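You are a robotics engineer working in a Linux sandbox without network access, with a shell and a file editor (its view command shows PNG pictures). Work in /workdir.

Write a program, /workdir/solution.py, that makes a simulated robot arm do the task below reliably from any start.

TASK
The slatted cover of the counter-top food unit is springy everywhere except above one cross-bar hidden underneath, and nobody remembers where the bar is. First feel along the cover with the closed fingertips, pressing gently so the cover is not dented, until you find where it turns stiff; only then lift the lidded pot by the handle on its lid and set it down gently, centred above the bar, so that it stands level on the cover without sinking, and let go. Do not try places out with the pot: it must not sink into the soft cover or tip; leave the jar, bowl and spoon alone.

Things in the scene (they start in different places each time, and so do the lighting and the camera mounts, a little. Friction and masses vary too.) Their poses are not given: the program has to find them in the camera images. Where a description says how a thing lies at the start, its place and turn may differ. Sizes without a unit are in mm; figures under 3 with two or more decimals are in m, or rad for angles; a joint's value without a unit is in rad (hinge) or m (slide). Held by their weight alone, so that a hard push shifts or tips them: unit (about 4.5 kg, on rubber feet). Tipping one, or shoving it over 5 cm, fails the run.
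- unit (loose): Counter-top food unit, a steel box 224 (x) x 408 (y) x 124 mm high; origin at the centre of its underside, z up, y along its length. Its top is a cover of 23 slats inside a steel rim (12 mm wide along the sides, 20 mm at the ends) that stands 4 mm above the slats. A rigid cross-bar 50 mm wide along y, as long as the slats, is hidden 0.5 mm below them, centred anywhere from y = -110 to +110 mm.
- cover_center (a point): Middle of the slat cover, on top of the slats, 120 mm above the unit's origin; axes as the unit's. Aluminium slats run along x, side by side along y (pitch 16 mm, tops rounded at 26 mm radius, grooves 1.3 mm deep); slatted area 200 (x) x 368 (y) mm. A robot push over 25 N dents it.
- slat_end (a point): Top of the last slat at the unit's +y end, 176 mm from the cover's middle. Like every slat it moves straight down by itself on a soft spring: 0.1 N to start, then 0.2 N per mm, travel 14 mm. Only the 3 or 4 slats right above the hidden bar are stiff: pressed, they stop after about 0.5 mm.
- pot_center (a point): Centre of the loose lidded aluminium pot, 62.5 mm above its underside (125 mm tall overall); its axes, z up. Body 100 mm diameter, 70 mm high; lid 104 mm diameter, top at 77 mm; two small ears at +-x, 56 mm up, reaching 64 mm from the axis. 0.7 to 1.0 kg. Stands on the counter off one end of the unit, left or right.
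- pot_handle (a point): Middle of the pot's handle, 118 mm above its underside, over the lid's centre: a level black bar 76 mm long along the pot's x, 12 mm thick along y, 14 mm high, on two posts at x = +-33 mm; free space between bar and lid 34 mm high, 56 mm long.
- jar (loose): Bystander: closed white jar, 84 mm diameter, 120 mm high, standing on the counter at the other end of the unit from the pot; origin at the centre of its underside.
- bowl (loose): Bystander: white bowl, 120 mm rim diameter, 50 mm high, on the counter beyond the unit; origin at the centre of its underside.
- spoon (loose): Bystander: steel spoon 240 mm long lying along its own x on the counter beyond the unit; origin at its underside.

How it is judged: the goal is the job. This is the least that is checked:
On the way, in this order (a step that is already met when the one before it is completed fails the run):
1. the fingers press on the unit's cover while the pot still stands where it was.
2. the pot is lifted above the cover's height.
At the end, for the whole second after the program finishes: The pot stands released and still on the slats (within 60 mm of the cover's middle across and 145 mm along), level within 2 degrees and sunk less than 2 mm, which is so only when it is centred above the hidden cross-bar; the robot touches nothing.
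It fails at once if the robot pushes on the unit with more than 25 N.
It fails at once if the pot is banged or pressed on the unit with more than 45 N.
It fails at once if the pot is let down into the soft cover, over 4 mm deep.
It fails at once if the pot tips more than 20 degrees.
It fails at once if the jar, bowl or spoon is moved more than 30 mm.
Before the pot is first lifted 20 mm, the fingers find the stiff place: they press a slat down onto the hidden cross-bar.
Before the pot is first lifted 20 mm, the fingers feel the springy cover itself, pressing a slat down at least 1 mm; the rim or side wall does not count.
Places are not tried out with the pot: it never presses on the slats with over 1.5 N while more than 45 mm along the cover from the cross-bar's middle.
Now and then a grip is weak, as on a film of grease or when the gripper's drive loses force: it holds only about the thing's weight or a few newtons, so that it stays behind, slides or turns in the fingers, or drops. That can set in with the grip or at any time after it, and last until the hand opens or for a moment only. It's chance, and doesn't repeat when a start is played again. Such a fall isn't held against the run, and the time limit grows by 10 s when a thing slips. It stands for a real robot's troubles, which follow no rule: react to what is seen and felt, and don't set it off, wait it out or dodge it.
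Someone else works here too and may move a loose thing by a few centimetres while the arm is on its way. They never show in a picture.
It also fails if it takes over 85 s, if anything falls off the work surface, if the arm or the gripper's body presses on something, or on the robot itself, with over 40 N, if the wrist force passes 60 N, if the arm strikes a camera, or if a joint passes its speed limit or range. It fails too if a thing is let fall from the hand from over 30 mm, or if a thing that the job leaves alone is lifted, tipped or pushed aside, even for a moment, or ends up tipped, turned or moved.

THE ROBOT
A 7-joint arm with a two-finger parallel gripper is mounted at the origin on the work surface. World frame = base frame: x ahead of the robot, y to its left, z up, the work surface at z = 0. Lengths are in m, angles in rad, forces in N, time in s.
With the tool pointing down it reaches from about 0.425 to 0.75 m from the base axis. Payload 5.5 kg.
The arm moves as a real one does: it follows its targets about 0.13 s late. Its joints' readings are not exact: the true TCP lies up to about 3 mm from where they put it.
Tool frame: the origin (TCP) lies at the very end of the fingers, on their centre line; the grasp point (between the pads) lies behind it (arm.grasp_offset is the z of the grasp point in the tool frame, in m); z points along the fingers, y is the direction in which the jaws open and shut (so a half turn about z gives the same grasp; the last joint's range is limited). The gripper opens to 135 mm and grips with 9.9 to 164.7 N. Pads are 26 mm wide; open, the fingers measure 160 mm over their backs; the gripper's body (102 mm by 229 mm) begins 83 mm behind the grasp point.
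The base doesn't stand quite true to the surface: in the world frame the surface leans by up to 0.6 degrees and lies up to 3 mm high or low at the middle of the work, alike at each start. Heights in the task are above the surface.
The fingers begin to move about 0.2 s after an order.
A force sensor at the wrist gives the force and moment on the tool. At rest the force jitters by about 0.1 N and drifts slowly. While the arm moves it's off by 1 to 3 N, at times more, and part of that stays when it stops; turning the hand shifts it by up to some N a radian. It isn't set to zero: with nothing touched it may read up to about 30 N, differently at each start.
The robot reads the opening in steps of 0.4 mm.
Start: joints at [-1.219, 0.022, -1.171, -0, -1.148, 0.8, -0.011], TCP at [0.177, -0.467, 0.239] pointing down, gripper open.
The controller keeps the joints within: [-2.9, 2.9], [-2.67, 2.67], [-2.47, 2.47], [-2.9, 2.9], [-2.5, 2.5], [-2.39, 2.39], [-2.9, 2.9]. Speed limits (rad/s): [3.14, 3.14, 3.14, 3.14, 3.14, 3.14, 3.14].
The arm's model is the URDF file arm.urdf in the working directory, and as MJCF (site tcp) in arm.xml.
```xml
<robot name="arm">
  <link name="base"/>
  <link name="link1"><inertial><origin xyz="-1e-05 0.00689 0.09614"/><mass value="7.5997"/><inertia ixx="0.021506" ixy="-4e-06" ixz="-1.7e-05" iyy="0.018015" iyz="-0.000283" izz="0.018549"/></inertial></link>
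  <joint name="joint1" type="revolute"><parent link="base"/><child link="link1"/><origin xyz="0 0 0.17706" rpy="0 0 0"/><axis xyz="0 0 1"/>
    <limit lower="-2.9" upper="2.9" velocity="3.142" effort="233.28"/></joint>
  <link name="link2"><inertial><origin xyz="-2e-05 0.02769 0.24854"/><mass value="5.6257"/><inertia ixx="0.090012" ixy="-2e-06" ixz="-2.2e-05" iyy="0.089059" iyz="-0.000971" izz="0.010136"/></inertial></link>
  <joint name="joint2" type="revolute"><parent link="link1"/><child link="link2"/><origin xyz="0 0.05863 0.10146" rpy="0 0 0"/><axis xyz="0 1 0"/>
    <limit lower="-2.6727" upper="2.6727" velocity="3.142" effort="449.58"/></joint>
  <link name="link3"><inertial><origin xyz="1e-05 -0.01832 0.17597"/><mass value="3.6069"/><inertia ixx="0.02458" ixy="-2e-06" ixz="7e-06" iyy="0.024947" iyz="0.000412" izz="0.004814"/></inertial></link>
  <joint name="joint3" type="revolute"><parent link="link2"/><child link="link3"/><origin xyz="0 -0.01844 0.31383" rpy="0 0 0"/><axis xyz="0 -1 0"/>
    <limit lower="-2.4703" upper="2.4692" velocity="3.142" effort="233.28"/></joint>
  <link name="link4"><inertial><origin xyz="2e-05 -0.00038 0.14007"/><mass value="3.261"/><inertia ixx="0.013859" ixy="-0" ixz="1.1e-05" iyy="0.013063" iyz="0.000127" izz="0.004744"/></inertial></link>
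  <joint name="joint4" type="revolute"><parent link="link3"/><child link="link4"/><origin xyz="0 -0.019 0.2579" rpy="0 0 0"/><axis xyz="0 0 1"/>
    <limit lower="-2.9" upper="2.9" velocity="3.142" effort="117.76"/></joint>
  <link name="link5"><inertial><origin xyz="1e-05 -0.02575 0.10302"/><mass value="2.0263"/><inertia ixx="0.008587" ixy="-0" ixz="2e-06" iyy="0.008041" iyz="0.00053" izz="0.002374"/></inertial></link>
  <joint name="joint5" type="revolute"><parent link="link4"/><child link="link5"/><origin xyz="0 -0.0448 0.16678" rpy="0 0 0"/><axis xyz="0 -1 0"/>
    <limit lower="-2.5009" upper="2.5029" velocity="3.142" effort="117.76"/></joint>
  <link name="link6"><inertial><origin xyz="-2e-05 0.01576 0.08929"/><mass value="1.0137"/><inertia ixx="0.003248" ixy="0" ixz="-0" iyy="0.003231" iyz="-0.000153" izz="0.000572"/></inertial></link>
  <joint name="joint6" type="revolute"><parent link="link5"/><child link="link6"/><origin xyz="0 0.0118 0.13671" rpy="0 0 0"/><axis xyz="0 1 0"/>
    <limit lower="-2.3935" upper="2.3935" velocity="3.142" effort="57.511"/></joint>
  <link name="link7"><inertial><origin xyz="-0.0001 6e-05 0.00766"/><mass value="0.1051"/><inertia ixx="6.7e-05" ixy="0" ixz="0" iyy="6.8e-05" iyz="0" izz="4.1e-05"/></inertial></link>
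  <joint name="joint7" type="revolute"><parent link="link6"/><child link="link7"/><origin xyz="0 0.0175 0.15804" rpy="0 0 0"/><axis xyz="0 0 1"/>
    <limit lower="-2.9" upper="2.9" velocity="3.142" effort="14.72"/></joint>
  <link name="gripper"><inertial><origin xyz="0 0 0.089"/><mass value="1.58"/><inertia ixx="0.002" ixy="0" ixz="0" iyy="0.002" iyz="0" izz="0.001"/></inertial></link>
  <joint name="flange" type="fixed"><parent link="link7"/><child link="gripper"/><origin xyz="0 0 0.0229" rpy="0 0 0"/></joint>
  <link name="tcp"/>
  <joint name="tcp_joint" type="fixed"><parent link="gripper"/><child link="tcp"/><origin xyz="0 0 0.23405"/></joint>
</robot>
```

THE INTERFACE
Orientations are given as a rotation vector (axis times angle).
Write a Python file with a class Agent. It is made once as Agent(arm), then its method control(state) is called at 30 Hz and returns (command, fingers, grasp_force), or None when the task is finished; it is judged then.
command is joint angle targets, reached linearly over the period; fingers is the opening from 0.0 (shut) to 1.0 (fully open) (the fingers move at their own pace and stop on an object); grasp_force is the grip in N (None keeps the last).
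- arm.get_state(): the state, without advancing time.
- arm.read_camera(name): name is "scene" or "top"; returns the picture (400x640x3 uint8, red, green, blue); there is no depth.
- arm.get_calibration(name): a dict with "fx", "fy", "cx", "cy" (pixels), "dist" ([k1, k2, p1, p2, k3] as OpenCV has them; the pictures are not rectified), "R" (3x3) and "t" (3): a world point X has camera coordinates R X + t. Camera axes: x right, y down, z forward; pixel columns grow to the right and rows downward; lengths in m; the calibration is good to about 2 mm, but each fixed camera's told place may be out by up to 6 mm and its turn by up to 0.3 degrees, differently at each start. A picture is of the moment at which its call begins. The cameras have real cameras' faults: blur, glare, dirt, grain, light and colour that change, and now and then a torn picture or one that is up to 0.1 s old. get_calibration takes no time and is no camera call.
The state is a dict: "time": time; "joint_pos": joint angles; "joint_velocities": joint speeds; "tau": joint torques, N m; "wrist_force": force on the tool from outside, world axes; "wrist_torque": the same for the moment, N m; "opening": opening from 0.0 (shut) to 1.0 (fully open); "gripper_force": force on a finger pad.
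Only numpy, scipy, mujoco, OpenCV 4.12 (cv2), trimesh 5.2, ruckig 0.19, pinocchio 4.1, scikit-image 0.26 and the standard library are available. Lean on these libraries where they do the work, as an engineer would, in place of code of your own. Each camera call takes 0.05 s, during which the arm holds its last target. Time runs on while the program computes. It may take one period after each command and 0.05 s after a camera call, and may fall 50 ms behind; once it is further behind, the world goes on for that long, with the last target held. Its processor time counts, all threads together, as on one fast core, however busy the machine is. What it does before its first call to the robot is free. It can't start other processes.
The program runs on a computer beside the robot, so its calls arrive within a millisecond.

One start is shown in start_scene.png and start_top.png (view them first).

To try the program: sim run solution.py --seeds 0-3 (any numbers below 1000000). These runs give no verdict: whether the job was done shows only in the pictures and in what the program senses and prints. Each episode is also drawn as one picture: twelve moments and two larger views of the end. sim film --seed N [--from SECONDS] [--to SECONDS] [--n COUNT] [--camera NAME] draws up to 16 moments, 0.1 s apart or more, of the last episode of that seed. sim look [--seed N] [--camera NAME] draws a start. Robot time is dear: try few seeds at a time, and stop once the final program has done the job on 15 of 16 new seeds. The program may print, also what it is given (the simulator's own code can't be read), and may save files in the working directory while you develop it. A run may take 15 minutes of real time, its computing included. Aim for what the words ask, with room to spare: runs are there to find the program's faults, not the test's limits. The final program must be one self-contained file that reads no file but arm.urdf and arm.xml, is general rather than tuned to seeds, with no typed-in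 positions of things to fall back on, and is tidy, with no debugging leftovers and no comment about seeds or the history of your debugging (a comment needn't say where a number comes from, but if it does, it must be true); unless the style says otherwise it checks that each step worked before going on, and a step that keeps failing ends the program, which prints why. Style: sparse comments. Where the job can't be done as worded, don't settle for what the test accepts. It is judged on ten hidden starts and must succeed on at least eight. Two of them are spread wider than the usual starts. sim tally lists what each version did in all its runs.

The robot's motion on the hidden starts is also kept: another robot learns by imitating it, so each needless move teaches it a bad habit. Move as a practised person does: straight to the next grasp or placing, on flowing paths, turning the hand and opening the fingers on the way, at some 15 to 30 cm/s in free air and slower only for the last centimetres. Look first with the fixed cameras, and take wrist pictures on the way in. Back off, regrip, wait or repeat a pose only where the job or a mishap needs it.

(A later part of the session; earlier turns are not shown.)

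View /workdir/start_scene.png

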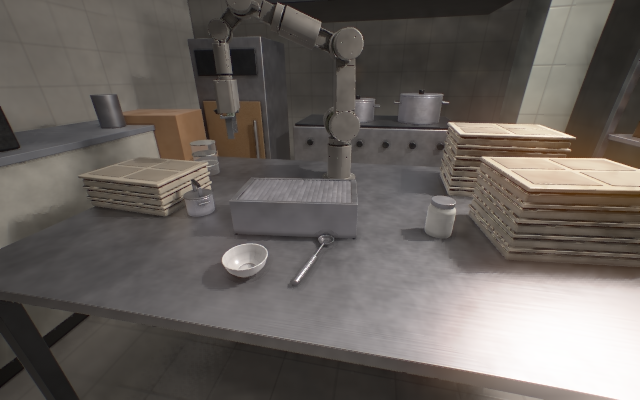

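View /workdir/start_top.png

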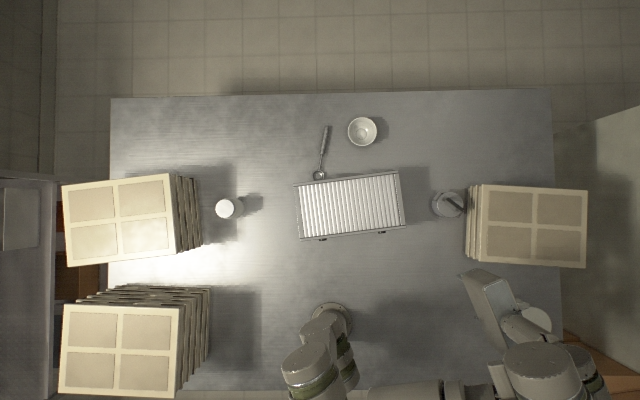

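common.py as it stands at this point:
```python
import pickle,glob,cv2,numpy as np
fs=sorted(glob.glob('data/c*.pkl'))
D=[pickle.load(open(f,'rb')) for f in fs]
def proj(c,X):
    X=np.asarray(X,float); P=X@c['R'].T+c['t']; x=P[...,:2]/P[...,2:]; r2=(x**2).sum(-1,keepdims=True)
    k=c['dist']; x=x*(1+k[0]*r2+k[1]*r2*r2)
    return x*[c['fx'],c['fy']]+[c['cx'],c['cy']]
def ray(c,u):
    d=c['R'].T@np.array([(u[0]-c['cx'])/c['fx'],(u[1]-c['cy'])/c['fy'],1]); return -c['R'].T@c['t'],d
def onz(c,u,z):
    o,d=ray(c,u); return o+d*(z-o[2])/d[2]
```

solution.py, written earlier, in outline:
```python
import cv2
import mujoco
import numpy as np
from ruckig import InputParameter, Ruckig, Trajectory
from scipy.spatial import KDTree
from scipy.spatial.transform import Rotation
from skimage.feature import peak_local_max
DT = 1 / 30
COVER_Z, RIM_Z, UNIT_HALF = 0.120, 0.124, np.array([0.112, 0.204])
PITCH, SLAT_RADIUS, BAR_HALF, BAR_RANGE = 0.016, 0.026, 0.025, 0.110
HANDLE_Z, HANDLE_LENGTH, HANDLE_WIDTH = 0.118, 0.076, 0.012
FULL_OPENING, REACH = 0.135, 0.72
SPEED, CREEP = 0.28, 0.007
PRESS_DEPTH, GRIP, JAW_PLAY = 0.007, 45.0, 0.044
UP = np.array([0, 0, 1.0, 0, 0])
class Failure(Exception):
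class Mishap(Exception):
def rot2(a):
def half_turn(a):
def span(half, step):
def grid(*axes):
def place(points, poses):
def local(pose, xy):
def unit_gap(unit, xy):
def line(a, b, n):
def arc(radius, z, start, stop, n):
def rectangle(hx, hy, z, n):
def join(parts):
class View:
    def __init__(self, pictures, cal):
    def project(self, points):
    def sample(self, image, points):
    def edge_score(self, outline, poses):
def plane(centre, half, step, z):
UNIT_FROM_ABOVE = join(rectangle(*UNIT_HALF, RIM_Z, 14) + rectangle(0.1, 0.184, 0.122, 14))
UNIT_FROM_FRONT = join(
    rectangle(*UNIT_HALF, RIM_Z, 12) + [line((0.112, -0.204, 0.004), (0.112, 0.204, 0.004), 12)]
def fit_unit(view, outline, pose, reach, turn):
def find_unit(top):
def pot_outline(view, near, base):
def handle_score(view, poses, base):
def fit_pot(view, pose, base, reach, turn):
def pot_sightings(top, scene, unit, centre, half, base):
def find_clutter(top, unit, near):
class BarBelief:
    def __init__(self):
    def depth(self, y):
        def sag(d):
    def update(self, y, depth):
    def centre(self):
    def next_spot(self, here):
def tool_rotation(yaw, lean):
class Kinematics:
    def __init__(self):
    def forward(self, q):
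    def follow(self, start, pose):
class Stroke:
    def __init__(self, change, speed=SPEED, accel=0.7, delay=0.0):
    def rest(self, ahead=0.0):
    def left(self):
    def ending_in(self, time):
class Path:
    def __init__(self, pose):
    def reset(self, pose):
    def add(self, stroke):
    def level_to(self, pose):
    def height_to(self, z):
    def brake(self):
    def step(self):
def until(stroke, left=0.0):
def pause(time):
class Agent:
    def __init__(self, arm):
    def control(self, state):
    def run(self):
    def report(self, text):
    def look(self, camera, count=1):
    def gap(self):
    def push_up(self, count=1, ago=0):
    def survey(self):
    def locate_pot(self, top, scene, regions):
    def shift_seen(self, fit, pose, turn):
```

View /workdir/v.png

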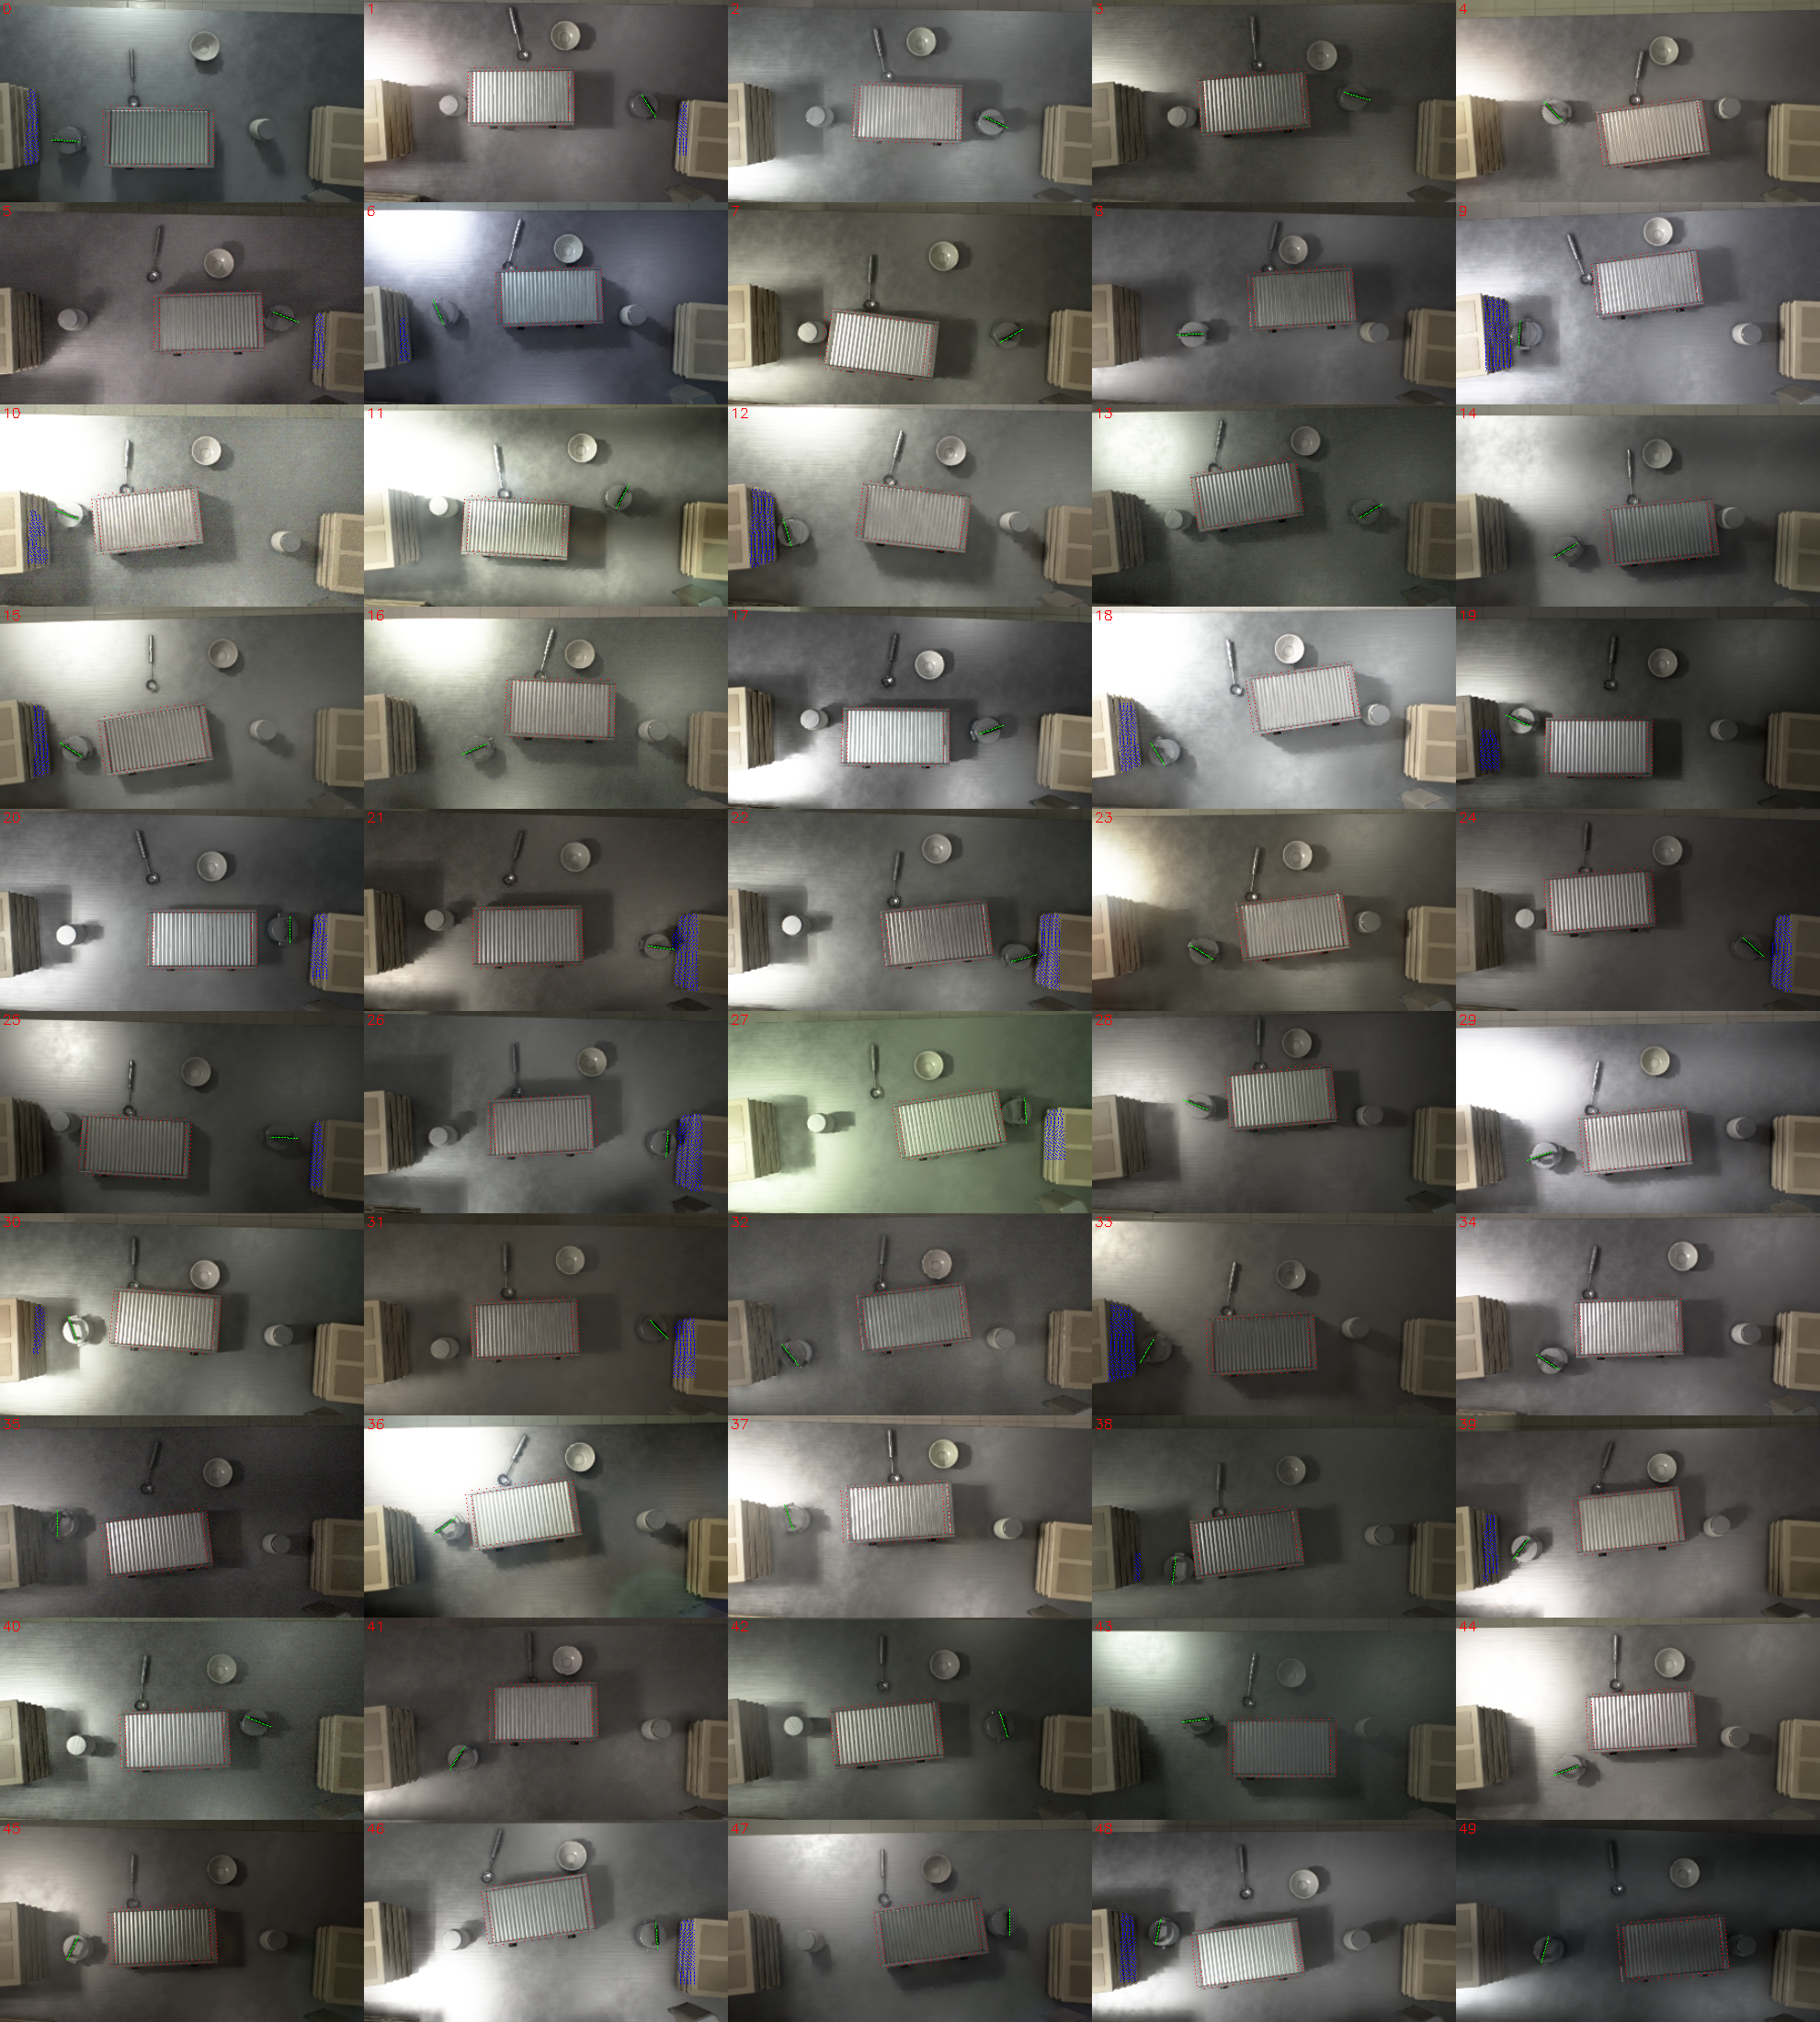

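```bash
cd /workdir; cat > t6.py <<'E'
from common import D
from solution import *
ims=[]
for k,d in enumerate(D):
    top=View([d['img']['top'][0]],d['cal']['top'])
    points=plane((.5,0),(.25,.7),.005,0)
    colour=np.log(cv2.GaussianBlur(np.float32(top.sample(top.picture,points)),(0,0),1.5)+5)
    y=colour@(1,1,-2); y=np.float32(y-np.median(y))
    hi=np.percentile(y,96)
    tk=cv2.morphologyEx(np.uint8(y>.33*hi),cv2.MORPH_OPEN,np.ones((11,11)))
    im=cv2.cvtColor(np.uint8(np.clip(y/hi*170+60,0,255)),8); im[(tk-cv2.erode(tk,None))>0]=(0,0,255)
    im=cv2.resize(im[::-1,::-1],None,fx=1.4,fy=1.4); cv2.putText(im,'%d %.2f'%(k,hi),(150,14),0,.5,(0,255,255)); ims.append(im)
cv2.imwrite('v.png',np.vstack([np.hstack(ims[i:i+5]) for i in range(0,50,5)]))
E
python t6.py
```

View /workdir/v.png

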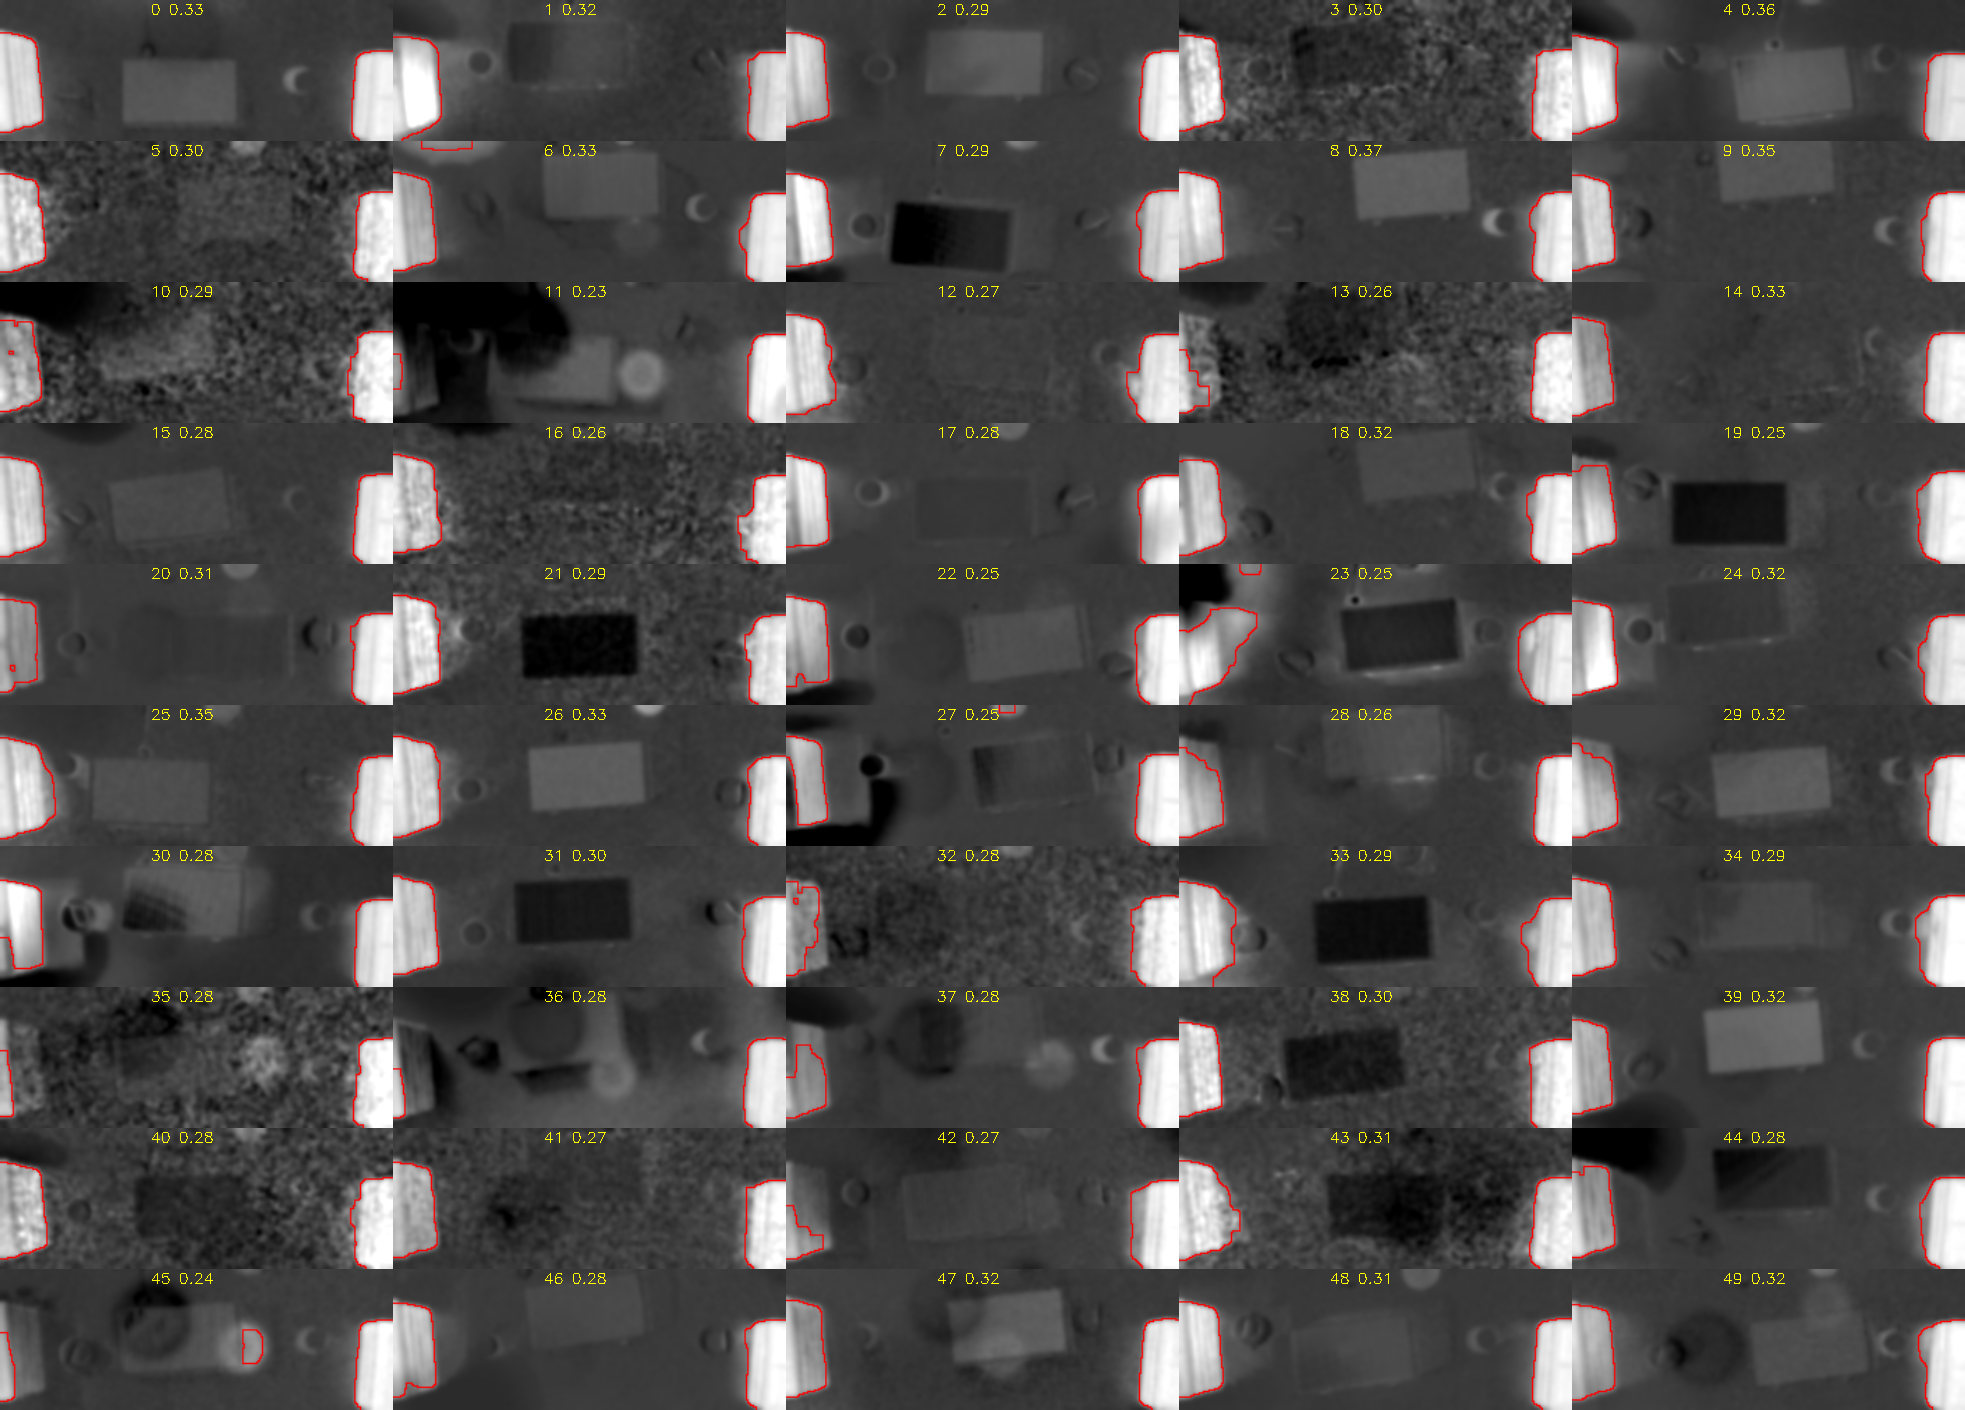

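```bash
cd /workdir; cat > t6.py <<'E'
from common import D
from solution import *
ims=[]
for k,d in enumerate(D):
    points=plane((.5,0),(.25,.7),.005,0); Y=[]
    for n in('top','scene'):
        v=View([d['img'][n][0]],d['cal'][n])
        colour=np.log(cv2.GaussianBlur(np.float32(v.sample(v.picture,points)),(0,0),1.5)+5)
        y=colour@(1,1,-2); Y.append(np.float32(y-np.median(y)))
    y=(Y[0]+Y[1])/2
    tk=cv2.morphologyEx(np.uint8(y>.13),cv2.MORPH_OPEN,np.ones((9,9)))
    im=cv2.cvtColor(np.uint8(np.clip(Y[1]/.3*170+60,0,255)),8); im[(tk-cv2.erode(tk,None))>0]=(0,0,255)
    im=cv2.resize(im[::-1,::-1],None,fx=1.4,fy=1.4); row=tk[40]; ys=points[40,:,1]
    cv2.putText(im,'%d %.3f %.3f'%(k,min(ys[(row>0)&(ys>0)],default=9),max(ys[(row>0)&(ys<0)],default=9)),(120,14),0,.5,(0,255,255)); ims.append(im)
cv2.imwrite('v.png',np.vstack([np.hstack(ims[i:i+5]) for i in range(0,50,5)]))
E
python t6.py
```

View /workdir/v.png

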